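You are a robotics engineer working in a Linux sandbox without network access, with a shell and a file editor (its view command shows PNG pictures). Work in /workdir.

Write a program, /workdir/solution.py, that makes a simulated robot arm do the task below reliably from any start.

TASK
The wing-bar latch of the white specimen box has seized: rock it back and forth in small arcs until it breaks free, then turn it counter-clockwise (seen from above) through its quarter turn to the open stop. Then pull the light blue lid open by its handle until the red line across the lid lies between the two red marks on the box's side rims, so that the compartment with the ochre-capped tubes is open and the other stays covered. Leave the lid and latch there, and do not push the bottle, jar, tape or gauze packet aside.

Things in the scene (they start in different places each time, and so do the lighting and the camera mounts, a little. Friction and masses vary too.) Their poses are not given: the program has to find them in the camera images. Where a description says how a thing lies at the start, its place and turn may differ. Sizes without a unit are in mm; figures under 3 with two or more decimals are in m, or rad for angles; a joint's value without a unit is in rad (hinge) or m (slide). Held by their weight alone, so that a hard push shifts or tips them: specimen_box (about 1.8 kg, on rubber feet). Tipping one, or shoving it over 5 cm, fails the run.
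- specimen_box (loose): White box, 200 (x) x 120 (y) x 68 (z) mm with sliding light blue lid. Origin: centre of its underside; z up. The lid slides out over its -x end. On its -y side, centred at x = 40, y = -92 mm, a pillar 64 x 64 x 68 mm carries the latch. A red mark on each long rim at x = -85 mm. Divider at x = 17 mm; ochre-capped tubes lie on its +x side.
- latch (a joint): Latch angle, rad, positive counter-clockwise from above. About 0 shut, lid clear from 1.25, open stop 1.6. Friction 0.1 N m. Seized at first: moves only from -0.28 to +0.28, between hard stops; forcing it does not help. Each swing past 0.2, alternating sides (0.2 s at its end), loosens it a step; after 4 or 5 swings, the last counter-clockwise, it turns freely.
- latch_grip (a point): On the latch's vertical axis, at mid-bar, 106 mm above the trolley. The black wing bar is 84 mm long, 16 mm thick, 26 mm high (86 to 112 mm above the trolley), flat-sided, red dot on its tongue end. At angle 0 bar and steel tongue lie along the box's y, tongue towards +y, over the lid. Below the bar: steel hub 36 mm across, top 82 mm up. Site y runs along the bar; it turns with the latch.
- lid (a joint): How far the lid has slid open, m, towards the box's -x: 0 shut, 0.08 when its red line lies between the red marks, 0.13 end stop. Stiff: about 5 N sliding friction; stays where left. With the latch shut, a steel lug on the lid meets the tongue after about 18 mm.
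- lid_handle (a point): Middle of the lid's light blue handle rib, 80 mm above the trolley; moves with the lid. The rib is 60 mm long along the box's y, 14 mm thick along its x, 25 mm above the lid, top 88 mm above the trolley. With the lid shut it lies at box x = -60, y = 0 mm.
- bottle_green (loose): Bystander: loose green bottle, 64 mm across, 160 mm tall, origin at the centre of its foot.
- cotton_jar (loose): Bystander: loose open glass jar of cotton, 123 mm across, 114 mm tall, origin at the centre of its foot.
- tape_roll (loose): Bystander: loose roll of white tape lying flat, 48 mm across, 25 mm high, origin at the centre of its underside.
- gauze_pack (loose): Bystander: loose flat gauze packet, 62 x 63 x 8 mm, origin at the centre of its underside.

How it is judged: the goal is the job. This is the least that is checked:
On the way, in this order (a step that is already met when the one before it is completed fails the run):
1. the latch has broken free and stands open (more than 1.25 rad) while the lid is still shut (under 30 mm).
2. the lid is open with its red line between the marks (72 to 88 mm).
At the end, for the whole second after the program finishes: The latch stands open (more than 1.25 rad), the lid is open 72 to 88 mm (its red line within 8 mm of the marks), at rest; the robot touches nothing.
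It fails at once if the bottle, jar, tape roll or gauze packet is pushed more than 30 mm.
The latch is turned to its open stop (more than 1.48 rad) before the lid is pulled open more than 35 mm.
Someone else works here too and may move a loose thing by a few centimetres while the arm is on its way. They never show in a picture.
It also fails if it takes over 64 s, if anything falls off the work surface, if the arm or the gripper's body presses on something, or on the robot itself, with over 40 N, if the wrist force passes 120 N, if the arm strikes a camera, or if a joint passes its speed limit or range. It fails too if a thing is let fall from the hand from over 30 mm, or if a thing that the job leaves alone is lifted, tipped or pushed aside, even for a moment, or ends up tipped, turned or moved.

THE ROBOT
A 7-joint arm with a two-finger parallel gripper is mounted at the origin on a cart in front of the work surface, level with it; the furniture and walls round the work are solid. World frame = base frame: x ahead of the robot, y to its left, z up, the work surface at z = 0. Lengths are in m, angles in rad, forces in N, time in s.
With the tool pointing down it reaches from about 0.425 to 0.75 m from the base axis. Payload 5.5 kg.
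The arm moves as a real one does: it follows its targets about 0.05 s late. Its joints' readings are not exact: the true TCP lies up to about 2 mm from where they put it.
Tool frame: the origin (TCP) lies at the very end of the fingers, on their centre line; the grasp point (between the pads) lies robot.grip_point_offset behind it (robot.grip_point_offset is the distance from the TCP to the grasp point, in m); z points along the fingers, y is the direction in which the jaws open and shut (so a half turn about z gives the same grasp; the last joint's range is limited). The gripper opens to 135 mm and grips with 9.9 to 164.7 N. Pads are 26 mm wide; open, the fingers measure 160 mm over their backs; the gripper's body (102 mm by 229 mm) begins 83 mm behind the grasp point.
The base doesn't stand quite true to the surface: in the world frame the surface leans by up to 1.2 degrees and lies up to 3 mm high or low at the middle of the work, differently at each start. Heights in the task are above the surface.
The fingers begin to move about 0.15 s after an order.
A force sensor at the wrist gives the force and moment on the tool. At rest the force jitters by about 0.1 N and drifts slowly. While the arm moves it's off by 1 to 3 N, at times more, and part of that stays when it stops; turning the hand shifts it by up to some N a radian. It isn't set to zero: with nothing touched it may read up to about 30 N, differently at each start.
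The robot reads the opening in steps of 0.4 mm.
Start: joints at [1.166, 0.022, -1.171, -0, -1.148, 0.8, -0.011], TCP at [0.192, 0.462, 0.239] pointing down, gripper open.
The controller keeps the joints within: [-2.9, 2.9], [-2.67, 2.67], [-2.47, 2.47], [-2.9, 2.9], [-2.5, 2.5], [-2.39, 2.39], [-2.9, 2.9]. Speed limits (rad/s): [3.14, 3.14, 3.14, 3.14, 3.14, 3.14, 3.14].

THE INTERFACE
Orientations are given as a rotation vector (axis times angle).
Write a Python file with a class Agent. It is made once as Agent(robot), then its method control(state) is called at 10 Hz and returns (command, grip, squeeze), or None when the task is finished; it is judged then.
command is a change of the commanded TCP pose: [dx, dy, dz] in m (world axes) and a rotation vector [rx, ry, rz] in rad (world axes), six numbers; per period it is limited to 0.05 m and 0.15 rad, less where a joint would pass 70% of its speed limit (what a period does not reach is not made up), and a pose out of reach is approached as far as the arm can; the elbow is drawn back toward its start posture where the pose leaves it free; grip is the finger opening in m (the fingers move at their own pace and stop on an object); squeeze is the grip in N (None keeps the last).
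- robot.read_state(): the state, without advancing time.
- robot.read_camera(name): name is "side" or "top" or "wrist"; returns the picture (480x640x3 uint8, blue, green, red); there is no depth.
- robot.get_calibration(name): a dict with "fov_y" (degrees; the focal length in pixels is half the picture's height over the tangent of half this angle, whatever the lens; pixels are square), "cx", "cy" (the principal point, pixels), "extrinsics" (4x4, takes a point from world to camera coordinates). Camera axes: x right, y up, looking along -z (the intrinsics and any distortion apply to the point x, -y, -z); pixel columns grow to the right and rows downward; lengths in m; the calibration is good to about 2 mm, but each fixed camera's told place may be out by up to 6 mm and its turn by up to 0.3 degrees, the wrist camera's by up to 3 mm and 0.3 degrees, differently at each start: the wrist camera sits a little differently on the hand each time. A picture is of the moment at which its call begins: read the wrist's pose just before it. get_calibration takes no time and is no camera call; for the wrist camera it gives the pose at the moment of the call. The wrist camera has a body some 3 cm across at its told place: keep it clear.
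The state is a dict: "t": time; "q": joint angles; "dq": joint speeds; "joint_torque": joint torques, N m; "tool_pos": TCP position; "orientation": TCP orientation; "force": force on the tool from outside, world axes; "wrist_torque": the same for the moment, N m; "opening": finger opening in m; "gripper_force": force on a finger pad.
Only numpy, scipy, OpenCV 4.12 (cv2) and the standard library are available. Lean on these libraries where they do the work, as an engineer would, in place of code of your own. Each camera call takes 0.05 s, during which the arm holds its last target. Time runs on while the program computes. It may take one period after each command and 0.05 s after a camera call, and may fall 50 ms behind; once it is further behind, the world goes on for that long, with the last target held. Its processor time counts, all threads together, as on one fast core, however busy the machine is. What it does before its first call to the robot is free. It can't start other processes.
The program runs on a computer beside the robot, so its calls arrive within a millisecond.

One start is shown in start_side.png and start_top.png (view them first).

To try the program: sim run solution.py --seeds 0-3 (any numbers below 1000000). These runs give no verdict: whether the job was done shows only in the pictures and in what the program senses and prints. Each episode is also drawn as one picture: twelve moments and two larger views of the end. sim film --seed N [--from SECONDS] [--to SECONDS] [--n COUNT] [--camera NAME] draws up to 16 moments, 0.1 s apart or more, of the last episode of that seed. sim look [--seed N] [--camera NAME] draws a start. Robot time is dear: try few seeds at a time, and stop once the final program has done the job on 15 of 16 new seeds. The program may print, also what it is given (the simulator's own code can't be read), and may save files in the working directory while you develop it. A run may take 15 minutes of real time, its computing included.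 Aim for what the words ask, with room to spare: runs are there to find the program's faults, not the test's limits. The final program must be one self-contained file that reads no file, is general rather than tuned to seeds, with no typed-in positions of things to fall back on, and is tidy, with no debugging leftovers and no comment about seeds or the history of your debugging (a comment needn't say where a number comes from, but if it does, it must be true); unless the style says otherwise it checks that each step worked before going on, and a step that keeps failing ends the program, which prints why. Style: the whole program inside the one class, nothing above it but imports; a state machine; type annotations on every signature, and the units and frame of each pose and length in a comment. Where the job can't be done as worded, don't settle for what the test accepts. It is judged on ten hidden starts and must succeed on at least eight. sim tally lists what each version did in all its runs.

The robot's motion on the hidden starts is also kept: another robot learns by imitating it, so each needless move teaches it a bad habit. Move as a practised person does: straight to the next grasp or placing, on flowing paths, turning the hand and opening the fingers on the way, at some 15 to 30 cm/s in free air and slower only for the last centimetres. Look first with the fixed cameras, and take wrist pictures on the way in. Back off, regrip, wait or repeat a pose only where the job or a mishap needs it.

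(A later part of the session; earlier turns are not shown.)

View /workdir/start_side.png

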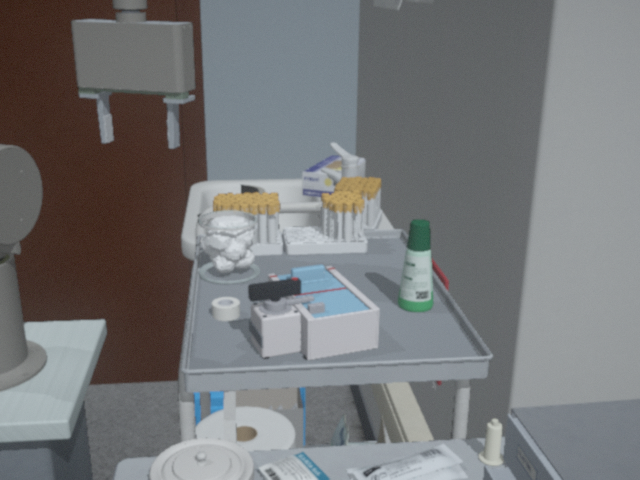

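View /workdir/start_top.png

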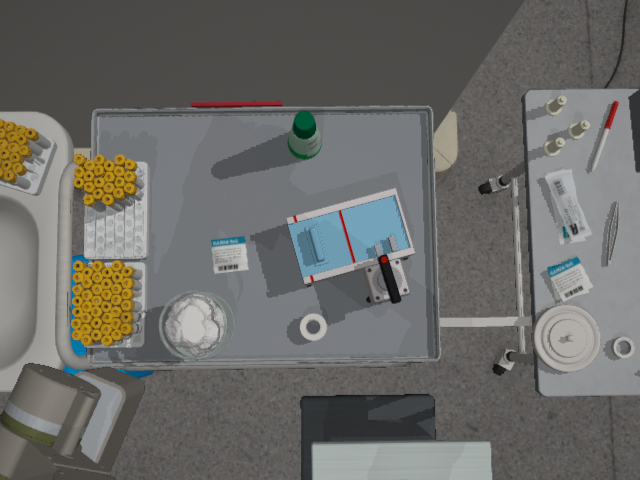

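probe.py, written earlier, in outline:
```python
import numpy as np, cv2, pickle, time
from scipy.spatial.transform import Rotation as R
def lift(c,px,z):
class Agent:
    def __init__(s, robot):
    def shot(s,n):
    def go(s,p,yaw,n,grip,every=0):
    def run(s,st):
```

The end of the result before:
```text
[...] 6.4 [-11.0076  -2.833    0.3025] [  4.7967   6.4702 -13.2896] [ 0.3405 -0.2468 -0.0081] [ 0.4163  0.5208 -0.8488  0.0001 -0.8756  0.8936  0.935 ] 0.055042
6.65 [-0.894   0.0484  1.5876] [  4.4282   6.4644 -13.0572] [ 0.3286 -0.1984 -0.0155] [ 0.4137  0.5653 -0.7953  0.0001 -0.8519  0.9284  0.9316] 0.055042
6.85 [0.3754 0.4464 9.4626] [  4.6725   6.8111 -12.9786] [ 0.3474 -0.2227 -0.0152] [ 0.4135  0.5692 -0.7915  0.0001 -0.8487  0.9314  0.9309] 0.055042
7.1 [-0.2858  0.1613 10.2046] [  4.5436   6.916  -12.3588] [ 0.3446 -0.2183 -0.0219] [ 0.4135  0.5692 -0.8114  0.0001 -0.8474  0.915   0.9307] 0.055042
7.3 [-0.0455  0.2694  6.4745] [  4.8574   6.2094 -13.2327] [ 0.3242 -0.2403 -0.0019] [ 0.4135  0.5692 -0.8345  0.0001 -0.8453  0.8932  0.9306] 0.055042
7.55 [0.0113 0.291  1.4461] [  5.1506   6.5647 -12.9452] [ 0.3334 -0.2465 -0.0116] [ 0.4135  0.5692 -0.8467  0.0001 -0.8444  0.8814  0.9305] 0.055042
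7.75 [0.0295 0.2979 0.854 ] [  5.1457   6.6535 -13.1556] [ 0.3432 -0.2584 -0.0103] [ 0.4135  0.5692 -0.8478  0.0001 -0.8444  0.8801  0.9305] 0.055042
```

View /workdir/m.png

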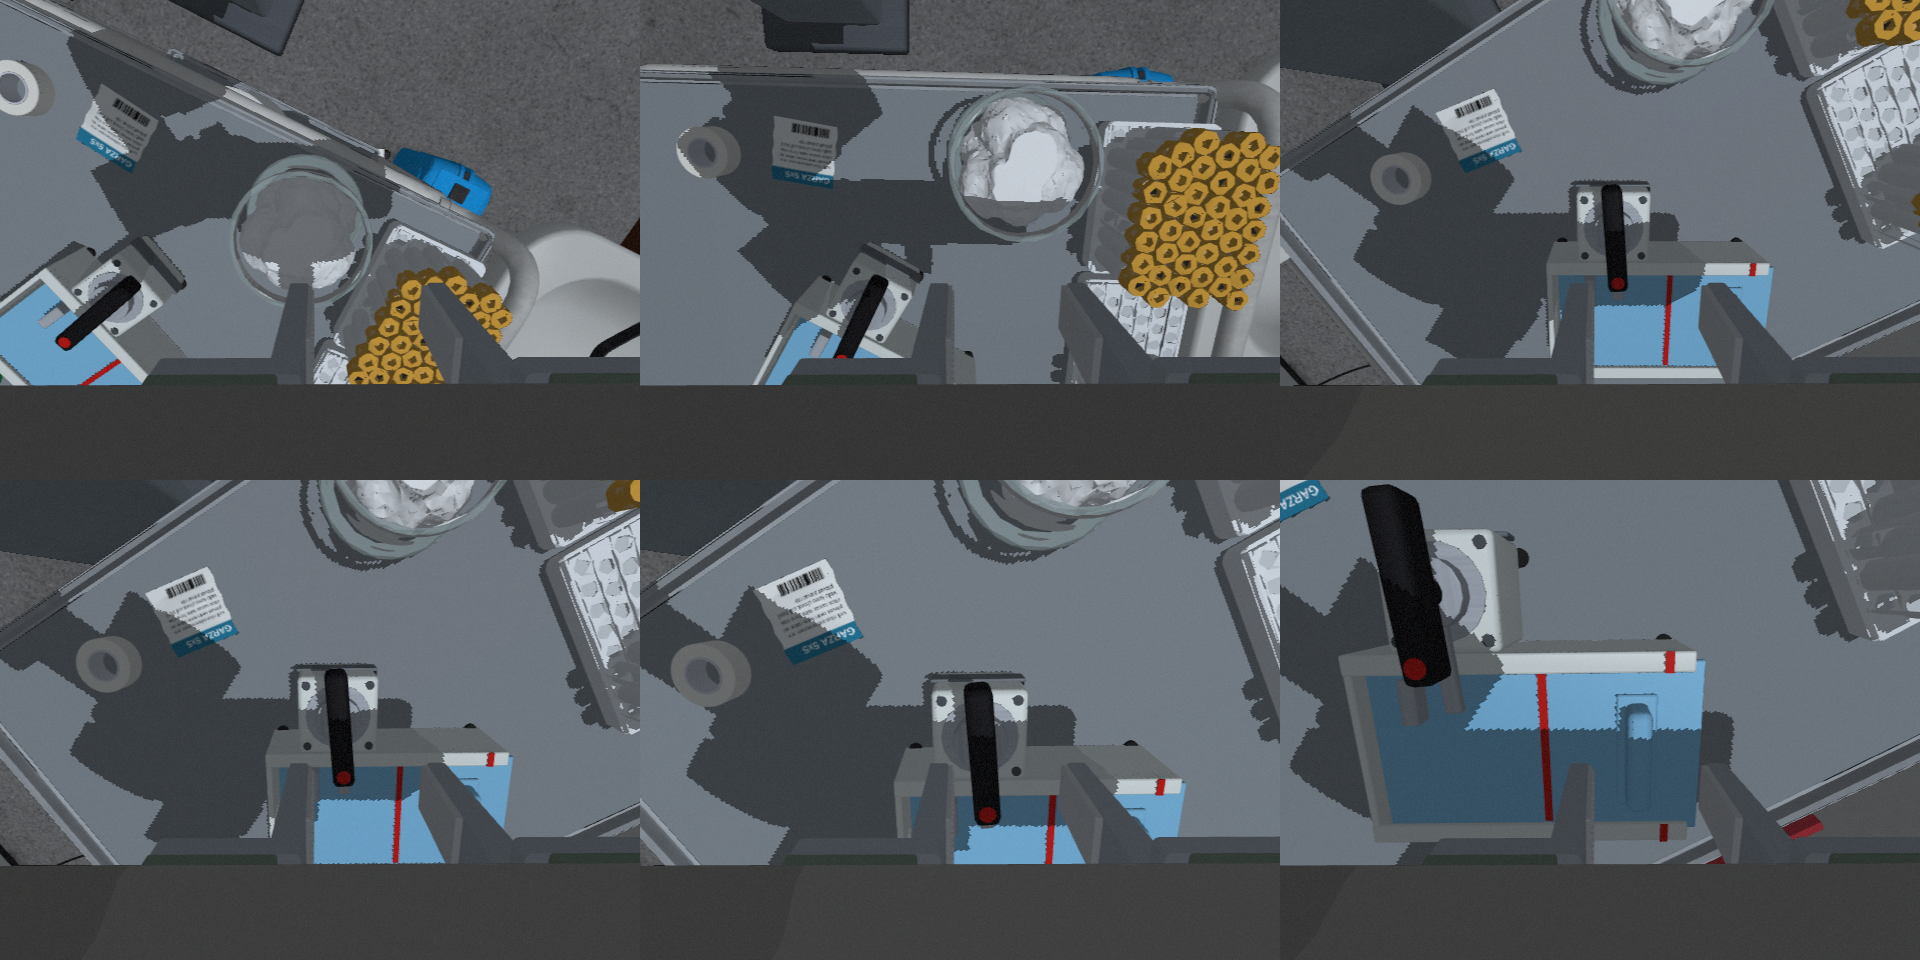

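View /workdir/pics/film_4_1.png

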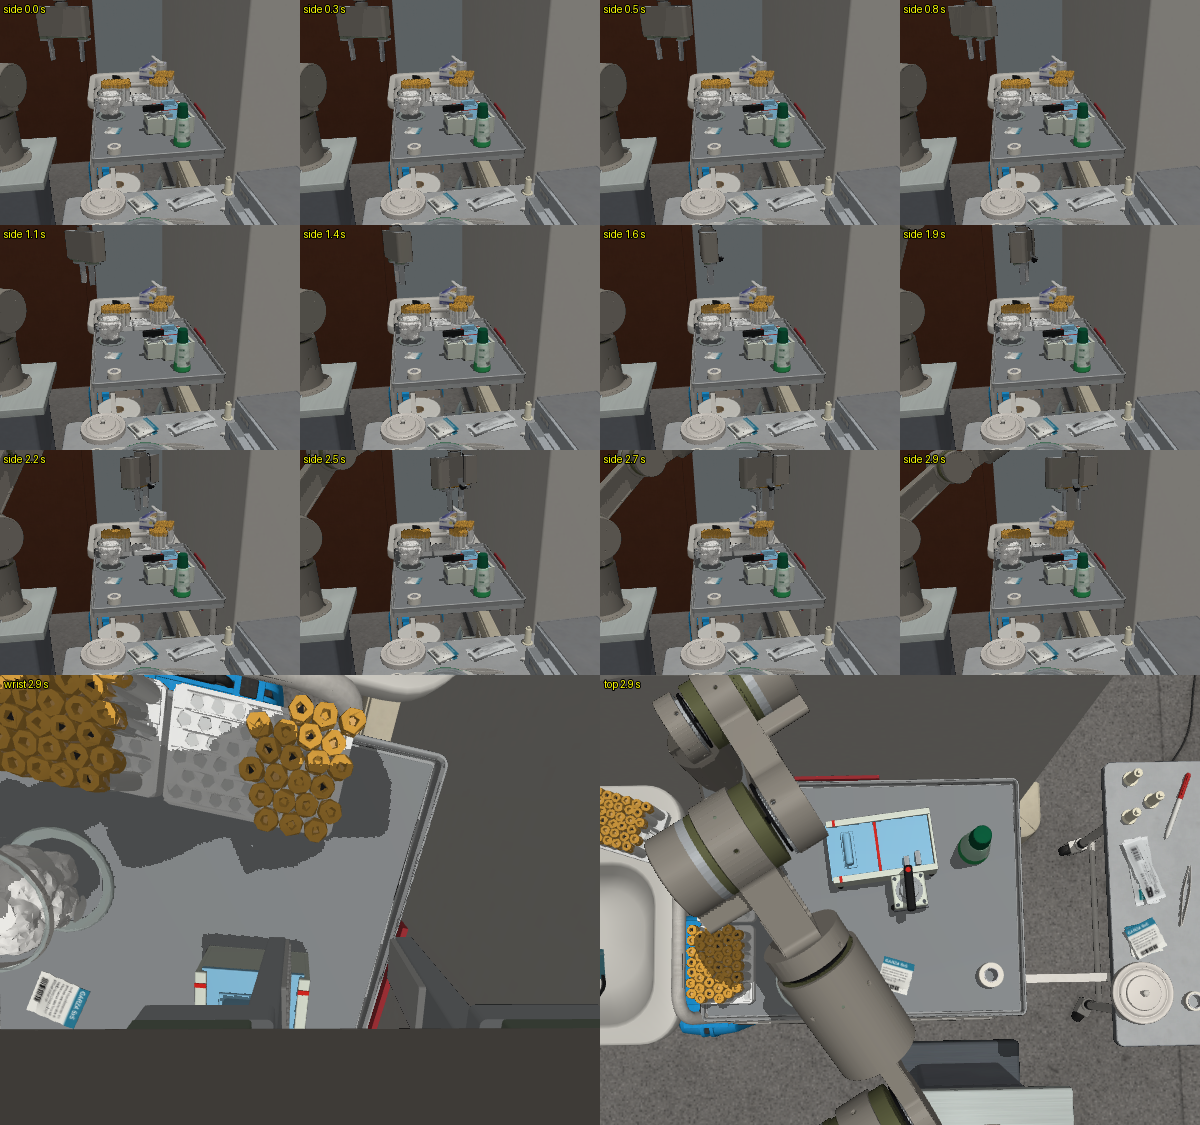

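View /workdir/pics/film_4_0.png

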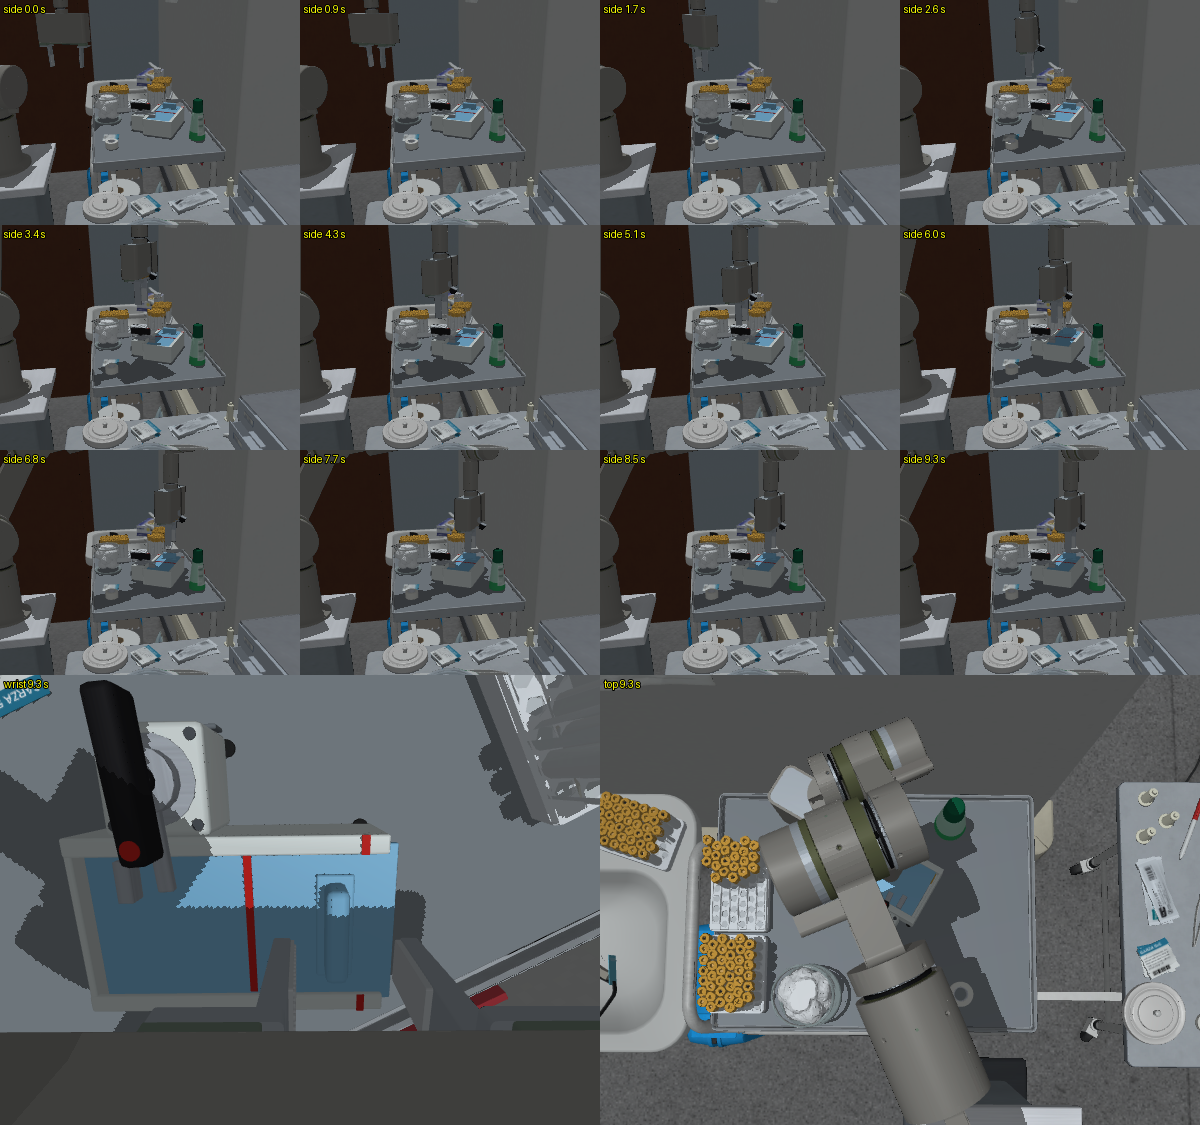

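```bash
cd /workdir; cat > tri.py <<'E'
import cv2,pickle,numpy as np,glob
from probe import lift
from scipy.optimize import least_squares
np.set_printoptions(precision=1,suppress=True,linewidth=200)
def proj(c,P):
    q=np.atleast_2d(P)@c['extrinsics'][:3,:3].T+c['extrinsics'][:3,3];f=240/np.tan(np.radians(c['fov_y'])/2)
    return np.c_[c['cx']+f*q[:,0]/-q[:,2],c['cy']-f*q[:,1]/-q[:,2]]
for fn in glob.glob('d/p_*'):
    S,L=pickle.load(open(fn,'rb'))
    st=S[-2][1];h=st['tool_pos'];y=L[-1][2]+np.pi;v=np.array([np.cos(y),np.sin(y),0]);u=np.array([v[1],-v[0],0]);o=h+.06*u;o[2]=0
    Rm=np.c_[u,v,[0,0,1]]
    obs={k:[] for k in 'ABDL'}
    for n,st,c,im in S[5:]:
        if n!='wrist':continue
        b,g,r=im.astype(float).transpose(2,0,1);m=((r>1.7*g)&(r>1.7*b)&(r-np.maximum(g,b)>20)).astype(np.uint8)
        k,l,stt,cen=cv2.connectedComponentsWithStats(m)
        for i in range(1,k):
            if stt[i,4]<12:continue
            for nm,p in dict(A=(-.08,-.055,.068),B=(-.08,.055,.068),D=(.045,-.058,.112),L=(-.005,0,.063)).items():
                w=(lift(c,cen[i],p[2])[0]-o)@Rm
                if nm=='L':
                    if abs(w[0]-p[0])<.01 and abs(w[1])<.05:obs[nm].append((c,np.argwhere(l==i)[:,::-1]))
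                elif np.linalg.norm(w-p)<.012:
                    obs[nm].append((c,cen[i])); W=(lift(c,np.argwhere(l==i)[:,::-1],p[2])-o)@Rm
                    if len(obs[nm])%4==1:print(nm,np.ptp(W,axis=0)*1000,stt[i,4])
    for nm in 'ABD':
        f=lambda p:np.concatenate([proj(c,o+Rm@p)[0]-x for c,x in obs[nm]])
        if obs[nm]:
            r=least_squares(f,[0,0,.07],loss='soft_l1');print(nm,r.x*1000,r.fun)
    def f(p):
        out=[]
        for c,px in obs['L']:
            W=(lift(c,px,p[2])-o)@Rm;e=W[:,0]-p[0]-p[1]*W[:,1];k=W[:,1]>np.median(W[:,1]);out+=[e[k].mean(),e[~k].mean()]
        return np.array(out)*1000
    r=least_squares(f,[0,0,.063]);print('L',r.x*1000,r.fun)
    c,px=obs['L'][-1];W=(lift(c,px,r.x[2])-o)@Rm;print(W.min(0)*1000,W.max(0)*1000)
E
python3 tri.py; python3 -c "
import cv2,pickle,numpy as np
S,L=pickle.load(open('d/p_0.504.pk','rb'));S2,L=pickle.load(open('d/p_0.471.pk','rb'))
W=[s[3] for s in S if s[0]=='wrist'];V=[s[3] for s in S2 if s[0]=='wrist']
cv2.imwrite('m.png',cv2.resize(np.vstack([np.hstack([W[11][170:400,220:560],V[11][170:400,220:560]]),np.hstack([W[17][170:400,220:560],V[17][170:400,220:560]])]),None,fx=2.6,fy=2.6,interpolation=cv2.INTER_CUBIC))"
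```

View /workdir/m.png

```text
D [11.  10.7  0. ] 119
A [ 4.7 11.7  0. ] 66
D [10.3  9.5  0. ] 158
A [ 5.2 12.5  0. ] 115
D [10.6  9.8  0. ] 241
B [ 5.  11.3  0. ] 93
A [ 5.3 11.5  0. ] 148
D [11.2  9.9  0. ] 410
B [ 4.8 12.5  0. ] 129
A [-76.4 -57.   73.3] [ 0.   0.3  0.1  0.1 -0.   0.1 -0.2 -0.  -0.5  0.5 -0.5  0.6 -0.5  0.4 -0.  -0.3  0.4 -0.3  0.4 -0.5  0.2 -0.3  0.2 -0.2]
B [-77.9  52.2  71.5] [-0.4  0.5  0.2 -0.   0.3 -0.3 -0.1 -0.4  0.   0.3]
D [ 46.4 -60.5 116.7] [-2.7 -2.5 -2.   2.4  0.1  0.   0.2  0.2  0.1  0.4 -0.2  0.3 -0.5  0.4 -0.5  0.4 -0.4  0.3  0.1 -0.2  0.6 -0.6  0.6 -0.7  0.4 -0.6  0.4 -0.6]
L [-4.3 -5.7 69.6] [-3.  -3.  -0.4 -0.1  0.4  0.6  0.5  0.7  0.4  0.6  0.3  0.6  0.3  0.5  0.3  0.5  0.2  0.4  0.   0.3 -0.1  0.3 -0.2  0.3 -0.3  0.1 -0.3  0.1]
[ -7.3 -49.3  69.6] [-1.3 44.5 69.6]
D [11.  10.8  0. ] 154
A [ 3.7 11.7  0. ] 46
B [ 3.6 12.5  0. ] 37
D [10.3 10.2  0. ] 135
A [ 4.7 11.7  0. ] 77
D [10.2  9.4  0. ] 219
A [ 4.7 11.3  0. ] 110
D [10.6 10.   0. ] 320
A [ 4.7 11.5  0. ] 172
B [ 4.8 12.5  0. ] 131
A [-81.4 -55.9  68.9] [-1.6 -0.1 -0.  -0.1 -0.1  0.  -0.1  0.2 -0.1  0.2 -0.   0.4 -0.1  0.1 -0.2  0.1 -0.5 -0.2 -0.5 -0.6  0.2 -0.6  0.5 -0.2  0.7  0.1  0.7  0.2]
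B [-82.   53.8  66.7] [-0.3 -0.5 -0.2  0.1  0.2  0.5  0.1 -0.5  0.2  0.1]
D [ 45.3 -60.4 110.7] [-2.4 -0.1 -0.8  0.2 -0.1 -0.  -0.   0.  -0.1  0.1 -0.1  0.2  0.   0.4  0.1  0.2  0.   0.1 -0.3 -0.3 -0.5 -0.7  0.1 -0.5  0.5 -0.1  0.5 -0.   0.7 -0.1]
L [-5.3 -3.7 62.3] [-1.  -1.  -0.3 -0.4  0.2  0.1  0.1  0.  -0.1 -0.  -0.  -0.   0.   0.1 -0.   0.1 -0.   0.  -0.3 -0.2 -0.3 -0.1  0.3  0.2  0.4  0.4  0.4  0.5  0.5  0.5]
[ -7.2 -48.6  62.3] [-2.3 46.5 62.3]
```

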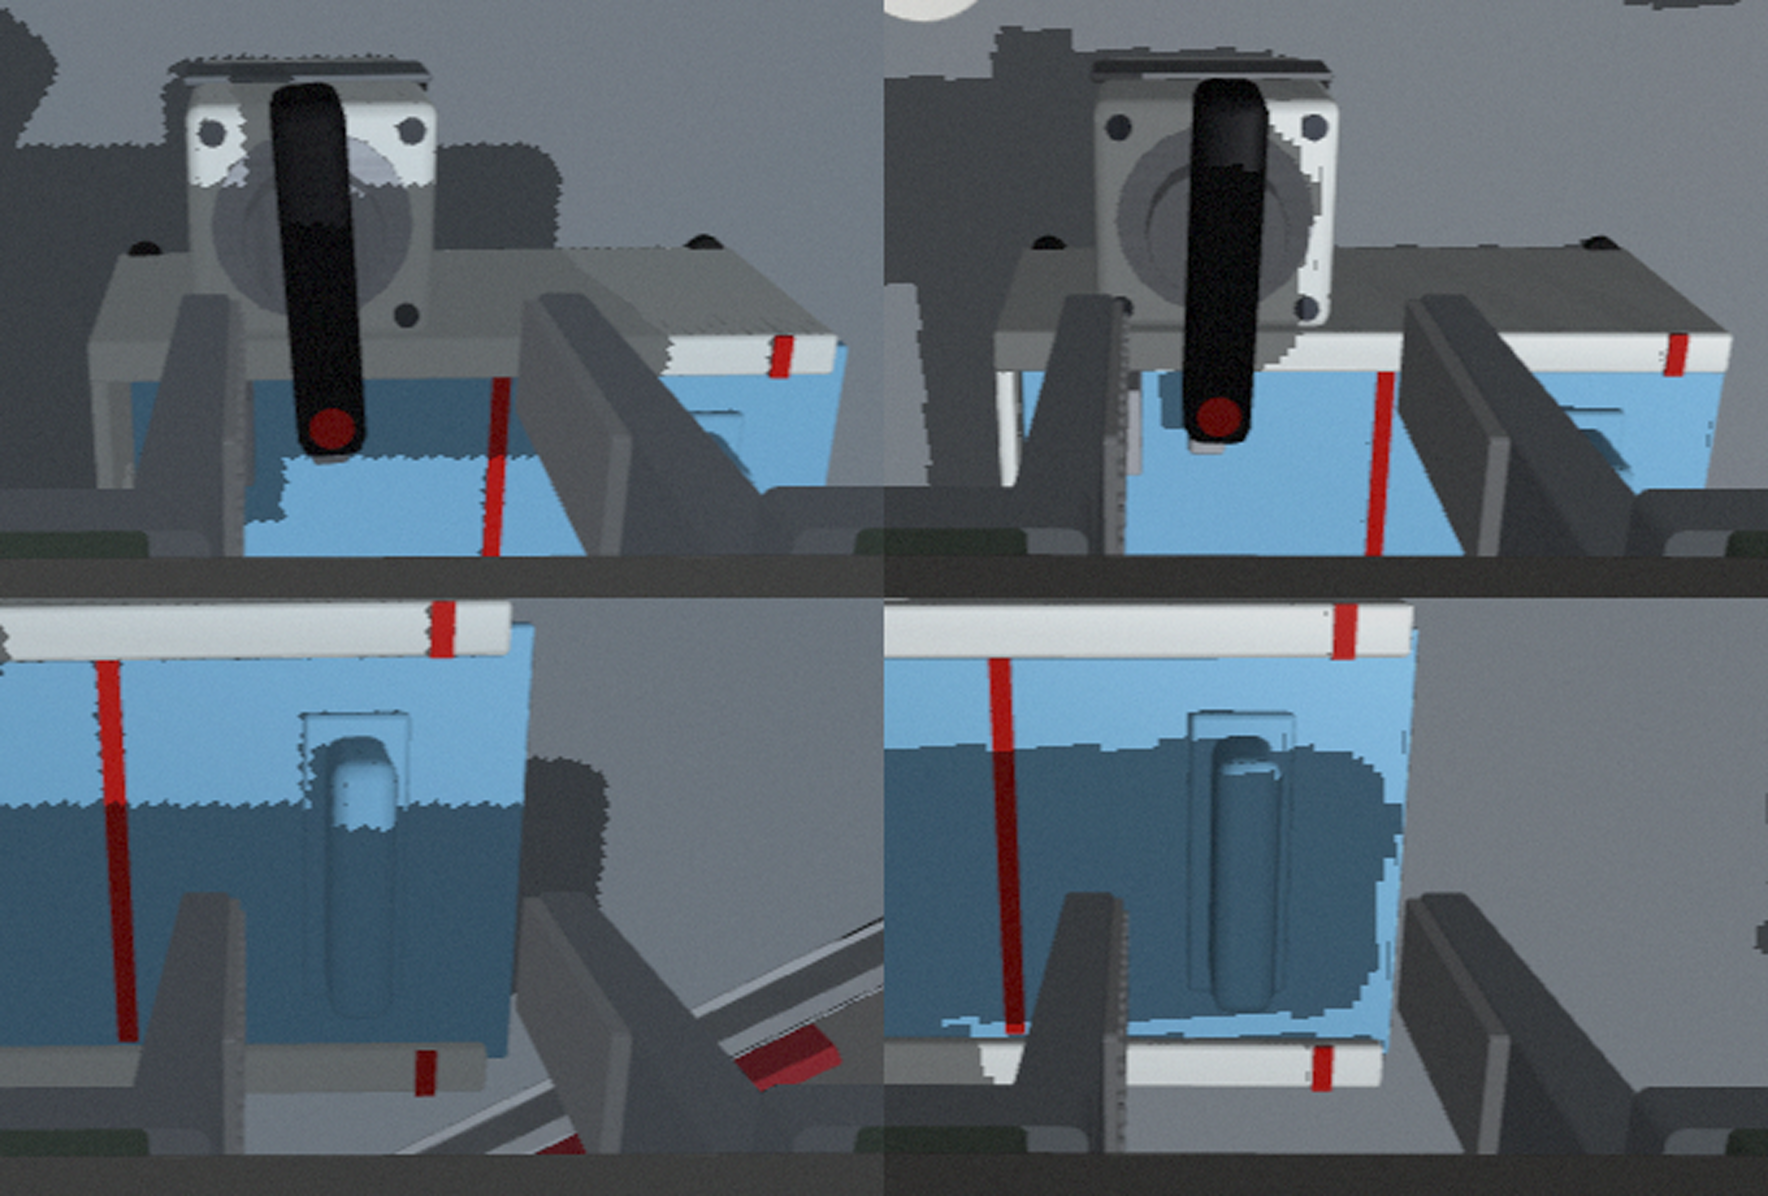

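```bash
cd /workdir; cat > solution.py <<'E'
from collections.abc import Callable
from typing import Any

import cv2
import numpy as np
from scipy.optimize import least_squares
from scipy.spatial.transform import Rotation


class Agent:
    """Rocks the seized latch free, turns it open and slides the lid to its marks.

    Units are m, rad, N and s. The world frame is the robot's base frame. The box frame
    has its origin at the centre of the box's underside, z up; the lid opens towards -x.
    The hand always points down, so its pose is the TCP position (world) and a yaw: the
    direction of the jaws' travel about world z, equal to the box's yaw when they close
    along box x. The wrist camera then looks across the box from the latch's side.

    The box is found by its red features: two rim marks, the lid's line, the bar's dot.
    Each state is a method that sets the hand's velocity and the grip for one period.
    """

    PERIOD = 0.1  # s

    # The box estimate is a vector: origin (m, world), yaw (rad, about world z), lean (rad,
    # about world x and y), latch angle (rad, counter-clockwise), lid travel (m).
    X, Y, Z, YAW, LEAN_X, LEAN_Y, LATCH, LID = range(8)
    FIRST_SPREAD = np.array([0.05, 0.05, 0.004, 0.3, 0.01, 0.01, 0.15, 0.02])  # same units

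    # Geometry: m, box frame, lid shut.
    MARKS = np.array([[-0.085, -0.0545, 0.068], [-0.085, 0.0545, 0.068]])
    LINE = np.array([[-0.005, -0.048, 0.063], [-0.005, 0.048, 0.063]])  # its two ends
    BAR_TOP = np.array([0.040, -0.092, 0.112])  # on the latch's axis
    DOT_RADIUS = 0.034  # from the latch's axis to the red dot
    LATCH_GRIP = np.array([0.040, -0.092, 0.106])  # grasp point on the bar
    HANDLE_GRIP = np.array([-0.060, 0.0, 0.083])  # grasp point on the rib, tips off the lid
    BAR_THICKNESS = 0.016
    RIB_THICKNESS = 0.014
    CLEAR_HEIGHT = 0.128  # TCP height at which the fingers pass over bar and rib
    CRUISE_HEIGHT = 0.185  # TCP height at which they pass over the bottle

    # Latch angles (rad, from shut) and lid travel (m).
    SWING = 0.245  # past the 0.2 that loosens it, short of the stop at 0.28
    SEIZED_LIMIT = 0.36  # a latch that gets this far is free
    OPEN_STOP = 1.6
    LID_GOAL = 0.080
    LID_TOLERANCE = 0.003

    # Finger openings (m), grip (N) and load limits.
    VIEW_OPENING = 0.070  # keeps the lid's line in the wrist camera's view
    NEAR_OPENING = 0.044
    SQUEEZE = 30.0
    STOP_TORQUE = 0.35  # N m about world z: the latch has met a stop
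    TOUCH_FORCE = 12.0  # N, world z: a finger has landed on something
    JAM_FORCE = 25.0  # N along the slide: the lid is caught

    MAX_SWINGS = 10
    MAX_RETRIES = 3
    TIME_LIMIT = 60.0  # s

    def __init__(self, robot: Any) -> None:
        self.robot = robot
        self.sensed: dict[str, Any] = robot.read_state()
        self.pos = np.array(self.sensed["tool_pos"])  # commanded TCP: m, world
        self.yaw = self._hand_yaw()  # commanded: rad, about world z
        self.velocity = np.zeros(3)  # m/s, world
        self.yaw_rate = 0.0  # rad/s, about world z
        self.grip = self.VIEW_OPENING  # m

        self.box = np.zeros(8)
        self.prior = np.zeros(8)  # what was known of the box before the views below
        self.spread = self.FIRST_SPREAD.copy()  # standard deviations of the prior
        self.views: list[dict[str, Any]] = []  # wrist sightings since the box last moved
        self.looks_due: list[float] = []  # distances from the grasp (m) for wrist pictures
        self.misses = 0  # pictures in a row that did not show the box

        self.latch_open = False  # False: the bar is the thing to grasp; True: the handle
        self.swings = 0
        self.retries = 0
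        self.free_force = np.zeros(3)  # N, world: sensor reading with nothing touched
        self.free_torque = 0.0  # N m, about world z: likewise
        self.goal = self.pos.copy()  # end of a straight move: m, world
        self.ticks = 0  # periods spent in the present state
        self.dwell = 0  # periods spent at the end of its move
        self.state: Callable[[], None] | None = self._find_box

    def control(self, state: dict[str, Any]) -> tuple[np.ndarray, float, float] | None:
        """Runs the present state; returns the pose step (m, rad; world), grip and squeeze."""
        self.sensed = state
        if self.state is not None and state["t"] > self.TIME_LIMIT:
            self._stop("out of time")
        if self.state is not None:
            self.ticks += 1
            self.state()
        if self.state is None:
            return None
        step, turn = self.velocity * self.PERIOD, self.yaw_rate * self.PERIOD
        self.pos = self.pos + step
        self.yaw += turn
        return np.r_[step, 0.0, 0.0, turn], self.grip, self.SQUEEZE

    # ---------------------------------------------------------------- transitions

    def _enter(self, state: Callable[[], None]) -> None:
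        """Changes state and runs it at once, so that no period is spent idle."""
        self.state, self.ticks, self.dwell = state, 1, 0
        state()

    def _stop(self, reason: str) -> None:
        print(f"Stopped: {reason}.")
        self.state = None

    def _retry(self, reason: str) -> None:
        """Lets go and backs off for a new approach, or for good if it keeps failing."""
        self.retries += 1
        print(f"Setback {self.retries}: {reason}.")
        self._enter(self._back_off)

    # --------------------------------------------------------------------- states

    def _find_box(self) -> None:
        """Finds the box in the top picture."""
        if self._look_from_top():
            self._enter(self._reach)
        elif self.ticks > self.MAX_RETRIES:
            self._stop("the top camera does not show the box")

    def _reach(self) -> None:
        """Glides to the bar or the handle, correcting the aim with wrist pictures."""
        if self.ticks == 1:
            self.looks_due = [0.10, 0.07] if self.latch_open else [0.21, 0.15, 0.10, 0.06]
            self.misses = 0
            self._forget_views()
        goal, yaw = self._grasp_pose()
        if self.looks_due and np.linalg.norm(goal - self.pos) < self.looks_due[0]:
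            seen = self._look_from_wrist()
            if seen or len(self.looks_due) > 1:
                self.looks_due.pop(0)
            goal, yaw = self._grasp_pose()
        if self.misses > 6:
            return self._retry("the wrist camera does not show the box")
        if self.ticks > 80:
            return self._retry("the grasp is out of reach")

        # The hand sinks along a funnel: only when lined up does it go below the bar's top.
        misfit = np.linalg.norm((goal - self.pos)[:2]) + 0.04 * abs(yaw - self.yaw)  # m
        clear = self.box[self.Z] + self.CLEAR_HEIGHT
        cruise = self.box[self.Z] + self.CRUISE_HEIGHT
        if self.latch_open:
            height = np.interp(misfit, [0.006, 0.015, 0.08], [goal[2], clear, clear + 0.015])
        else:
            height = np.interp(misfit, [0.006, 0.015, 0.06, 0.4],
                               [goal[2], clear, cruise, cruise + 0.055])
        if self.looks_due:
            height = max(height, clear)
        low = self.pos[2] < clear - 0.008
        if low and misfit > 0.015:
            self._steer(np.r_[self.pos[:2], height], self.yaw, 0.15)
        else:
            self._steer(np.r_[goal[:2], height], yaw, 0.28, sink=0.08 if low else 0.15)
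        self.grip = self.NEAR_OPENING if low or not self.looks_due else self.VIEW_OPENING

        if self.pos[2] > clear or self.ticks == 1:
            self._zero_sensor()
        elif self._force()[2] > self.TOUCH_FORCE:
            return self._retry("a finger landed on something")
        if not self.looks_due and self._arrived(goal, yaw):
            self._enter(self._grasp)

    def _grasp(self) -> None:
        """Closes the fingers and checks that they hold something of the right thickness."""
        if self.ticks <= 2:
            self._zero_sensor()
        self.grip = 0.0
        self.velocity, self.yaw_rate = self._give_way(), 0.0
        thickness = self.RIB_THICKNESS if self.latch_open else self.BAR_THICKNESS
        pressing = self.sensed["gripper_force"] > 0.5 * self.SQUEEZE
        if pressing and abs(self.sensed["opening"] - thickness) < 0.003:
            if self.latch_open:
                self._enter(self._pull)
            else:
                self._enter(self._rock)
        elif self.ticks > 15:
            self._retry(f"the fingers closed to {self.sensed['opening'] * 1000:.0f} mm")

    def _rock(self) -> None:
        """One swing and a short hold; clockwise first, so that the fourth ends towards open."""
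        side = 1.0 if self.swings % 2 else -1.0
        if self.dwell or self._turn_to(side * self.SWING, 1.1) or self._at_stop(side):
            self.dwell += 1
            self.velocity, self.yaw_rate = self._give_way(), 0.0
        if self.dwell > 3:
            self.swings += 1
            self._enter(self._turn_open if side > 0 and self.swings >= 4 else self._rock)

    def _turn_open(self) -> None:
        """Feels past the seized stop, then turns on until the open stop is felt."""
        angle = self.yaw - self.box[self.YAW]  # rad
        if self._at_stop(1.0) and angle < self.OPEN_STOP - 0.1:
            if angle > self.SEIZED_LIMIT + 0.1:
                self._retry("the latch caught part of the way")
            elif self.swings >= self.MAX_SWINGS:
                self.retries = self.MAX_RETRIES
                self._retry("the latch does not break free")
            else:
                self._enter(self._rock)
            return
        rate = np.interp(angle, [self.SEIZED_LIMIT - 0.04, self.SEIZED_LIMIT, 1.3, 1.53],
                         [0.3, 1.1, 1.1, 0.25])  # rad/s
        if self._turn_to(self.OPEN_STOP + 0.03, rate) or self._at_stop(1.0):
            self.box[self.LATCH] = min(angle, self.OPEN_STOP)
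            self.latch_open = True
            self._enter(self._release_bar)

    def _release_bar(self) -> None:
        """Opens the fingers, and sets off for the handle once they are off the bar."""
        self.grip = self.NEAR_OPENING
        self.velocity, self.yaw_rate = np.zeros(3), 0.0
        if self.sensed["opening"] > self.BAR_THICKNESS + 0.005:
            self._enter(self._reach)
        elif self.ticks > 15:
            self._stop("the fingers do not open")

    def _pull(self) -> None:
        """Slides the lid to the marks, then checks it in a wrist picture."""
        slide = -self._box_axes(self.box)[:, 0]  # unit vector, world
        if self.ticks == 1:
            if self.box[self.LATCH] < self.OPEN_STOP - 0.1:
                self.latch_open = False
                return self._retry("the latch is short of its open stop")
            self.goal = self.pos + (self.LID_GOAL - self.box[self.LID]) * slide
        if abs(self._force() @ slide) > self.JAM_FORCE:
            return self._retry("the lid is caught")
        give = self._give_way()
        self.goal = self.goal + (give - (give @ slide) * slide) * self.PERIOD
        before = self.pos.copy()
        self._steer(self.goal, self.yaw, 0.10, accel=0.3)
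        self.box[self.LID] += (self.velocity @ slide) * self.PERIOD
        if np.linalg.norm(self.goal - before) < 0.001:
            self._enter(self._check_lid)

    def _check_lid(self) -> None:
        """Compares the red line with the marks while the hand still holds the handle."""
        if self.ticks == 1:
            self.misses = 0
            self._forget_views()
            return
        self.velocity = np.zeros(3)
        if not (self._look_from_wrist() and self.views[-1]["line"] is not None):
            if self.ticks > 4:
                self._retry("the lid's line cannot be seen")
        elif abs(self.box[self.LID] - self.LID_GOAL) < self.LID_TOLERANCE:
            self._enter(self._leave)
        elif self.retries < self.MAX_RETRIES:
            self.retries += 1
            self._enter(self._pull)
        else:
            self._retry("the lid does not come to the marks")

    def _leave(self) -> None:
        """Lets go of the handle and lifts clear."""
        if self._let_go_and_rise(self.CLEAR_HEIGHT):
            print(f"Done: latch at {self.box[self.LATCH]:.2f} rad after {self.swings} swings, "
                  f"lid open {self.box[self.LID] * 1000:.1f} mm.")
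            self.state = None

    def _back_off(self) -> None:
        """Lets go and rises for a wider view after a setback."""
        if not self._let_go_and_rise(self.CRUISE_HEIGHT + 0.03):
            return
        if self.retries > self.MAX_RETRIES:
            return self._stop("the setback above keeps coming back")
        self._forget_views()
        if not self._look_from_wrist():
            self._look_from_top()
        self._enter(self._reach)

    # --------------------------------------------------------------------- motion

    def _grasp_pose(self) -> tuple[np.ndarray, float]:
        """TCP position (m, world) and hand yaw (rad) for the next grasp."""
        if self.latch_open:
            point, yaw = self.HANDLE_GRIP - [self.box[self.LID], 0, 0], self.box[self.YAW]
        else:
            point, yaw = self.LATCH_GRIP, self.box[self.YAW] + self.box[self.LATCH]
        return self._to_world(self.box, point) - [0, 0, self.robot.grip_point_offset], yaw

    def _ramp(self, error: np.ndarray, rate: np.ndarray, top: float, accel: float) -> np.ndarray:
        """The next rate that closes `error` (m or rad) within a top rate and acceleration."""
        size, gain = np.linalg.norm(error), accel * self.PERIOD
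        braking = np.sqrt(gain**2 / 4 + 2 * accel * size) - gain / 2
        change = error / max(size, 1e-9) * min(top, braking, size / self.PERIOD) - rate
        limit = 2 * gain if change @ rate < 0 else 1.4 * gain
        return rate + change * min(1.0, limit / max(np.linalg.norm(change), 1e-9))

    def _steer(self, goal: np.ndarray, yaw: float, speed: float, sink: float = 0.15,
               accel: float = 0.45) -> None:
        """Heads for `goal` (m, world) and `yaw` (rad) at `speed` across, `sink` down (m/s)."""
        # Long moves curve round the base: their chord would cut inside the arm's reach.
        here, there = complex(*self.pos[:2]), complex(*goal[:2])
        way = here * np.log(there / here)
        across = self._ramp(np.array([way.real, way.imag]), self.velocity[:2], speed, accel)
        up = self._ramp(goal[2:] - self.pos[2:], self.velocity[2:], sink, 0.6)
        self.velocity = np.r_[across, up]
        self._swivel(yaw, 1.3)

    def _swivel(self, yaw: float, rate: float) -> None:
        """Heads for `yaw` (rad, about world z) at up to `rate` (rad/s)."""
        self.yaw_rate = self._ramp(np.array([yaw - self.yaw]), np.array([self.yaw_rate]),
                                   rate, 3.5).item()

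    def _turn_to(self, angle: float, rate: float) -> bool:
        """Turns the held bar to latch `angle` (rad) at up to `rate` (rad/s); True if there."""
        yaw = self.box[self.YAW] + angle
        self.velocity = self._give_way()
        self._swivel(yaw, rate)
        return abs(yaw - self.yaw) < 0.003

    def _let_go_and_rise(self, height: float) -> bool:
        """Opens, then lifts the TCP to `height` (m above the surface); True when done."""
        self.grip = self.NEAR_OPENING
        if self.ticks == 1:
            self.goal = np.r_[self.pos[:2], max(self.pos[2], self.box[self.Z] + height)]
            self.velocity, self.yaw_rate = np.zeros(3), 0.0
        if self.sensed["opening"] > self.BAR_THICKNESS + 0.005:
            self._steer(self.goal, self.yaw, 0.15)
        return self._arrived(self.goal, self.yaw)

    def _arrived(self, goal: np.ndarray, yaw: float) -> bool:
        """Whether the command has got to `goal` (m, world) and `yaw` (rad), and the arm too."""
        return (np.linalg.norm(goal - self.pos) < 0.0005 and abs(yaw - self.yaw) < 0.005
                and np.linalg.norm(goal - self.sensed["tool_pos"]) < 0.005)

    # -------------------------------------------------------------------- feeling

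    def _hand_yaw(self) -> float:
        """Measured hand yaw: rad, about world z."""
        jaws = -Rotation.from_rotvec(self.sensed["orientation"]).as_matrix()[:, 1]
        return float(np.arctan2(jaws[1], jaws[0]))

    def _zero_sensor(self) -> None:
        self.free_force = np.array(self.sensed["force"])
        self.free_torque = self.sensed["wrist_torque"][2]

    def _force(self) -> np.ndarray:
        """Contact force on the hand: N, world."""
        return self.sensed["force"] - self.free_force

    def _at_stop(self, side: float) -> bool:
        """Whether the latch resists a turn to `side` (+1 counter-clockwise, -1 clockwise)."""
        return side * (self.free_torque - self.sensed["wrist_torque"][2]) > self.STOP_TORQUE

    def _give_way(self) -> np.ndarray:
        """Level velocity (m/s, world) that yields to side loads, so the box stays put."""
        force = self._force() * [1.0, 1.0, 0.0]
        size = np.linalg.norm(force)
        return force / max(size, 1e-9) * np.clip(0.0006 * (size - 2.5), 0.0, 0.01)

    # --------------------------------------------------------------------- seeing

    def _box_axes(self, box: np.ndarray) -> np.ndarray:
        """Rotation from the box frame to the world frame."""
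        return Rotation.from_euler("zxy", box[self.YAW:self.LEAN_Y + 1]).as_matrix()

    def _to_world(self, box: np.ndarray, points: np.ndarray) -> np.ndarray:
        """Takes points (m) from the box frame to the world frame."""
        return points @ self._box_axes(box).T + box[:3]

    def _spots(self, box: np.ndarray) -> np.ndarray:
        """The near mark, the far mark and the bar's dot: m, box frame."""
        angle = box[self.LATCH]
        dot = self.BAR_TOP + self.DOT_RADIUS * np.array([-np.sin(angle), np.cos(angle), 0.0])
        return np.vstack([self.MARKS, dot])

    def _on_level(self, box: np.ndarray, eye: np.ndarray, rays: np.ndarray,
                  height: float | np.ndarray) -> np.ndarray:
        """Where `rays` from `eye` (m, world) cross box z = `height`: x, y in m, box frame."""
        axes = self._box_axes(box)
        eye, rays = (eye - box[:3]) @ axes, rays @ axes
        return eye[:2] + rays[..., :2] * ((height - eye[2]) / rays[..., 2])[..., None]

    def _red_blobs(self, camera: str) -> tuple[np.ndarray, list[np.ndarray]]:
        """Takes a picture: the camera's place (m, world) and each red blob's rays (world)."""
        lens = self.robot.get_calibration(camera)
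        picture = self.robot.read_camera(camera)
        pose = np.linalg.inv(lens["extrinsics"])
        focal = picture.shape[0] / 2 / np.tan(np.radians(lens["fov_y"]) / 2)  # pixels
        red = picture[..., 2].astype(np.float32)
        other = np.maximum(picture[..., 0], picture[..., 1]).astype(np.float32)
        mask = ((red > 1.7 * other) & (red > other + 20)).astype(np.uint8)
        _, labels, stats, _ = cv2.connectedComponentsWithStats(mask)
        blobs = []
        for label, (left, top, width, height, area) in enumerate(stats):
            if label > 0 and 6 <= area <= 4000:
                rows, cols = np.nonzero(labels[top:top + height, left:left + width] == label)
                rays = np.c_[(cols + left - lens["cx"]) / focal,
                             (lens["cy"] - rows - top) / focal, -np.ones(area)]
                blobs.append(rays @ pose[:3, :3].T)
        return pose[:3, 3], blobs

    def _guesses(self, eye: np.ndarray, blobs: list[np.ndarray], known: bool) -> list[np.ndarray]:
        """Box vectors that put some small blob on a spot and the line along some long blob."""
        flat = np.r_[0.0, 0.0, self.box[self.Z], np.zeros(5)]  # x and y as in the world
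        yaws, small = [], []
        for rays in blobs:
            points = self._on_level(flat, eye, rays, self.LINE[0, 2])
            variances, directions = np.linalg.eigh(np.cov(points.T))
            width, length = np.sqrt(12 * np.abs(variances))  # m
            if 0.025 < length < 0.13 and width < 0.009:
                across = np.arctan2(directions[1, 0], directions[0, 0])
                yaws += [across, across + np.pi]
            elif 0.006 < length < 0.016:
                small.append(rays.mean(axis=0))
        yaws = [self.yaw + np.angle(np.exp(1j * (yaw - self.yaw))) for yaw in yaws]
        if known:
            yaws = [yaw for yaw in yaws if abs(yaw - self.box[self.YAW]) < 0.6]
            yaws.append(self.box[self.YAW])
        guesses = [self.box.copy()] if known else []
        for yaw in yaws:
            turned = self.box.copy()
            turned[self.YAW] = yaw
            axes = self._box_axes(turned)[:2, :2]
            for spot in self._spots(turned):
                for ray in small:
                    guess = turned.copy()
                    guess[:2] += axes @ (self._on_level(turned, eye, ray, spot[2]) - spot[:2])
                    if not known or np.linalg.norm(guess[:2] - self.box[:2]) < 0.1:
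                        guesses.append(guess)
        return guesses

    def _match(self, box: np.ndarray, eye: np.ndarray, rays: np.ndarray) -> dict[str, Any]:
        """Sorts red rays (world) into the features that `box` predicts."""
        view: dict[str, Any] = {"eye": eye, "spots": {}, "line": None, "score": 0.0}
        for index, spot in enumerate(self._spots(box)):
            offsets = self._on_level(box, eye, rays, spot[2]) - spot[:2]  # m, box frame
            near = (np.abs(offsets) < [0.012, 0.012]).all(axis=1)
            if index < 2 and box[self.LID] > self.LID_GOAL - 0.025:
                near &= offsets[:, 1] * np.sign(spot[1]) > -0.006  # the line may touch the mark
            if near.sum() >= 6 and 0.007 < np.ptp(offsets[near, 1]) < 0.018:
                view["spots"][index] = rays[near].mean(axis=0)
                view["score"] += 1 - 20 * np.linalg.norm(offsets[near].mean(axis=0))
        points = self._on_level(box, eye, rays, self.LINE[0, 2])
        near = (np.abs(points - [self.LINE[0, 0] - box[self.LID], 0.0]) < [0.018, 0.042]).all(axis=1)
        if near.sum() >= 20 and np.ptp(points[near, 1]) > 0.02 and points[near, 0].std() < 0.004:
            half = points[near, 1] > np.median(points[near, 1])
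            view["line"] = np.array([rays[near][half].mean(axis=0), rays[near][~half].mean(axis=0)])
            view["score"] += 1
        return view

    def _sight(self, camera: str, known: bool) -> tuple[np.ndarray, dict[str, Any]] | None:
        """The best guess of the box in a new picture, with the features that bear it out."""
        eye, blobs = self._red_blobs(camera)
        guesses = self._guesses(eye, blobs, known) if blobs else []
        if not guesses:
            return None
        rays = np.vstack([blob[::1 + len(blob) // 300] for blob in blobs])
        return max(((guess, self._match(guess, eye, rays)) for guess in guesses),
                   key=lambda pair: pair[1]["score"])

    def _fit(self, prior: np.ndarray, views: list[dict[str, Any]]) -> np.ndarray:
        """The box vector that best explains `views`, held loosely to `prior`."""
        noise = 0.0004  # m, of a feature's place

        def residuals(deviation: np.ndarray) -> np.ndarray:
            box = prior + deviation * self.spread
            spots, misses = self._spots(box), []
            for view in views:
                if view["spots"]:
                    seen = spots[list(view["spots"])]
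                    rays = np.array(list(view["spots"].values()))
                    points = self._on_level(box, view["eye"], rays, seen[:, 2])
                    misses.append((points - seen[:, :2]).ravel())
                if view["line"] is not None:
                    points = self._on_level(box, view["eye"], view["line"], self.LINE[0, 2])
                    misses.append(points[:, 0] - self.LINE[0, 0] + box[self.LID])
            return np.r_[np.concatenate(misses) / noise, deviation]

        fit = least_squares(residuals, np.zeros(8), loss="soft_l1", f_scale=2.0, ftol=1e-3,
                            x_scale="jac", max_nfev=15)
        return prior + fit.x * self.spread

    def _forget_views(self) -> None:
        """Starts the estimate afresh, keeping what is known of the surface's height and lean."""
        if len(self.views) > 1:
            self.spread[self.Z] = 0.0015
        self.prior, self.views = self.box.copy(), []

    def _look_from_top(self) -> bool:
        """Searches the whole top picture for the box; True if it is found."""
        sighting = self._sight("top", known=False)
        if sighting is None or sighting[1]["score"] < 2.5:
            return False
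        guess, view = sighting
        fitted = self._fit(guess, [view])
        # From so far away the picture tells the place and yaw, but not the height or lean.
        planar = [self.X, self.Y, self.YAW, self.LID]
        self.box[planar] = fitted[planar]
        return True

    def _look_from_wrist(self) -> bool:
        """Refines the estimate with a wrist picture; True if the box is in it."""
        sighting = self._sight("wrist", known=True)
        if sighting is None or sighting[1]["score"] < 1.5:
            self.misses += 1
            return False
        guess, view = sighting
        self.misses = 0
        moved = (np.linalg.norm(guess[:2] - self.box[:2]) > 0.005
                 or abs(guess[self.YAW] - self.box[self.YAW]) > 0.04)
        if moved or not self.views:
            self.box = guess
            self._forget_views()
        self.views.append(view)
        self.box = self._fit(self.prior, self.views)
        return True
E
cat > wrap.py <<'E'

import pickle, time
Base = Agent
class Rec:
    def __init__(s, r): s.r=r; s.shots=[]; s.grip_point_offset=r.grip_point_offset
    def read_state(s): return s.r.read_state()
    def get_calibration(s,n): s.c=s.r.get_calibration(n); return s.c
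    def read_camera(s,n):
        im=s.r.read_camera(n); s.shots.append((n,s.c,im)); return im
class Agent(Base):
    def __init__(s, r):
        s.log=[]; s.last=None; s.sh=[]
        super().__init__(Rec(r))
    def _sight(s,c,known):
        s.sh.append((s.box.copy(),s.yaw,known)); s.so=o=super()._sight(c,known); return o
    def rep(s,n,ok,t0):
        o=s.so; v=o and (list(o[1]['spots']),o[1]['line'] is not None,round(o[1]['score'],2))
        print(f" {s.sensed['t']:.2f} {n} {ok} z={s.pos[2]:.3f} {v} n={len(s.views)}",np.round(s.box*[1e3,1e3,1e3,1e3,1e3,1e3,1e3,1e3],1).tolist(),f'{(time.process_time()-t0)*1e3:.0f}ms'); return ok
    def _look_from_top(s): t=time.process_time(); return s.rep('top',super()._look_from_top(),t)
    def _look_from_wrist(s): t=time.process_time(); return s.rep('wr',super()._look_from_wrist(),t)
    def control(s, st):
        p,y=s.pos.copy(),s.yaw
        o=super().control(st); n=s.state.__name__ if s.state else None
        s.log.append(dict(st,name=n,pos=p,yaw=y,hy=s._hand_yaw(),F=s._force(),T=st['wrist_torque'][2]-s.free_torque,box=s.box.copy(),v=s.velocity.copy(),w=s.yaw_rate))
        if o is None:
            out=[]
            for k in dict.fromkeys(l['name'] for l in s.log):
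                L=[l for l in s.log if l['name']==k]
                out.append(f"{k}@{L[0]['t']:.1f} F{max(np.linalg.norm(l['F']) for l in L):.0f} T{max(abs(l['T']) for l in L):.2f}")
            print('; '.join(out))
            fn=f"d/r_{s.log[0]['box'][0]*1e4:.0f}.pk"; print(fn)
            pickle.dump((s.robot.shots,s.log,s.sh),open('/workdir/'+fn,'wb'))
        return o
E
cat > off.py <<'E'
import pickle,glob,numpy as np,time
from solution import Agent
np.set_printoptions(precision=1,suppress=True,linewidth=200)
class R:
    grip_point_offset=.0115
    def read_state(s):return s.s[1]
    def get_calibration(s,n):return s.s[2]
    def read_camera(s,n):return s.s[3]
for fn in glob.glob('d/p_*'):
    S,L=pickle.load(open(fn,'rb'));r=R();r.s=S[0];a=Agent(r);t=time.time();print(a._look_from_top(),a.box*1e3,a.yaw,time.time()-t)
    for s in S[3:-1]:
        r.s=s;t=time.time();ok=a._look_from_wrist();print(ok,len(a.views),a.views and list(a.views[-1]['spots']),a.box*1e3,a._grasp_pose()[0]*1e3,round(time.time()-t,3))
E
python3 off.py
```

```text
True [  600.6   226.1     0.  -2090.8     0.      0.      0.      6.7] -0.3937733325099113 0.018527984619140625
False 0 [] [  600.6   226.1     0.  -2090.8     0.      0.      0.      6.7] [500.9 237.1  94.5] 0.001
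False 0 [] [  600.6   226.1     0.  -2090.8     0.      0.      0.      6.7] [500.9 237.1  94.5] 0.002
True 1 [2] [  603.7   229.     -0.  -2082.1    -0.      0.      0.5     6.4] [503.9 239.2  94.5] 0.005
False 1 [2] [  603.7   229.     -0.  -2082.1    -0.      0.      0.5     6.4] [503.9 239.2  94.5] 0.002
False 1 [2] [  603.7   229.     -0.  -2082.1    -0.      0.      0.5     6.4] [503.9 239.2  94.5] 0.002
True 2 [0, 2] [  596.2   225.9     4.2 -2095.4    -1.     11.     81.3     9.6] [497.7 237.5  99.8] 0.011
True 3 [0, 2] [  596.9   225.9     4.5 -2090.8     0.      4.6    62.8     8.2] [497.6 236.9  99.4] 0.018
True 4 [0, 2] [  597.    225.9     4.7 -2089.8     0.7     2.     62.9     8.1] [497.5 236.8  99.4] 0.023
True 5 [0, 2] [  597.3   226.      4.9 -2088.2     2.     -1.     69.5     8. ] [497.4 236.5  99.4] 0.03
True 6 [0, 2] [  597.3   226.1     5.  -2087.5     2.3    -1.6    70.      7.9] [497.4 236.5  99.3] 0.031
True 7 [0, 2] [  597.5   226.2     5.  -2086.5     2.3    -2.6    70.3     7.8] [497.4 236.5  99.2] 0.036
True 8 [0, 2] [  597.5   226.2     5.  -2086.2     2.5    -3.1    71.2     7.8] [497.4 236.5  99.2] 0.038
True 9 [0, 1, 2] [  597.8   226.5     4.2 -2084.9     4.4    -1.3    62.6     7.5] [497.9 236.5  98.6] 0.042
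True 10 [0, 1, 2] [  597.7   226.5     4.6 -2083.5     5.     -2.5    68.3     7.5] [497.7 236.3  98.9] 0.046
True 11 [0, 1, 2] [  597.8   226.4     4.7 -2083.      4.2    -3.     66.8     7.5] [497.7 236.2  98.9] 0.047
True 12 [0, 1, 2] [  597.9   226.4     4.7 -2082.4     3.8    -3.5    65.8     7.4] [497.7 236.2  98.9] 0.052
True 13 [0, 1, 2] [  597.9   226.4     4.7 -2082.2     3.8    -2.9    64.4     7.4] [497.7 236.2  98.9] 0.057
True [  567.4   171.7     0.  -1663.2     0.      0.      0.      3.2] -0.3937643962539994 0.012958288192749023
False 0 [] [  567.4   171.7     0.  -1663.2     0.      0.      0.      3.2] [472.1 140.3  94.5] 0.002
False 0 [] [  567.4   171.7     0.  -1663.2     0.      0.      0.      3.2] [472.1 140.3  94.5] 0.002
True 1 [0, 1, 2] [  565.    174.     -2.  -1657.9    15.     -8.1   -48.5     3.3] [469.  140.6  91.2] 0.01
True 2 [2] [  567.    173.8    -4.  -1656.4    13.9   -12.9   -76.9     2.8] [470.6 140.3  88.8] 0.011
True 3 [0, 2] [  567.    173.9    -3.9 -1656.     14.9   -12.8   -74.3     2.8] [470.6 140.3  88.9] 0.015
True 4 [0, 2] [  566.5   173.9    -3.4 -1656.4    15.4   -11.3   -67.9     2.9] [470.2 140.3  89.5] 0.017
True 5 [0, 2] [  566.2   173.9    -3.1 -1656.5    15.5   -10.9   -64.9     2.9] [470.  140.3  89.8] 0.021
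True 6 [0, 2] [  566.1   174.     -3.  -1656.5    15.8   -10.8   -63.3     3. ] [469.9 140.3  89.9] 0.026
True 7 [0, 2] [  566.1   174.     -2.9 -1656.4    16.2   -10.5   -61.9     3. ] [469.9 140.3  90. ] 0.028
True 8 [0, 2] [  565.9   174.     -2.9 -1656.6    17.3    -9.4   -59.8     3.1] [469.8 140.2  90.2] 0.031
True 9 [0, 2] [  565.8   174.1    -2.8 -1656.3    18.8    -8.7   -56.9     3.1] [469.9 140.1  90.2] 0.035
True 10 [0, 2] [  565.8   174.2    -2.8 -1656.4    19.5    -7.9   -55.8     3.1] [469.9 140.1  90.3] 0.036
True 11 [0, 2] [  565.8   174.1    -2.8 -1656.5    18.9    -8.3   -57.9     3. ] [469.9 140.2  90.3] 0.04
True 12 [0, 1, 2] [  565.4   173.9    -2.4 -1657.4    17.7    -6.5   -55.8     3.2] [469.6 140.1  90.9] 0.042
True 13 [0, 1, 2] [  565.    173.6    -2.  -1658.1    16.5    -4.9   -53.4     3.3] [469.3 140.   91.5] 0.041
True 14 [0, 1, 2] [  564.9   173.3    -1.6 -1658.3    14.6    -5.7   -53.1     3.4] [469.1 140.   91.9] 0.043
True 15 [0, 1, 2] [  564.7   173.2    -1.3 -1658.3    13.6    -5.5   -52.5     3.4] [469.  139.9  92.2] 0.046
```

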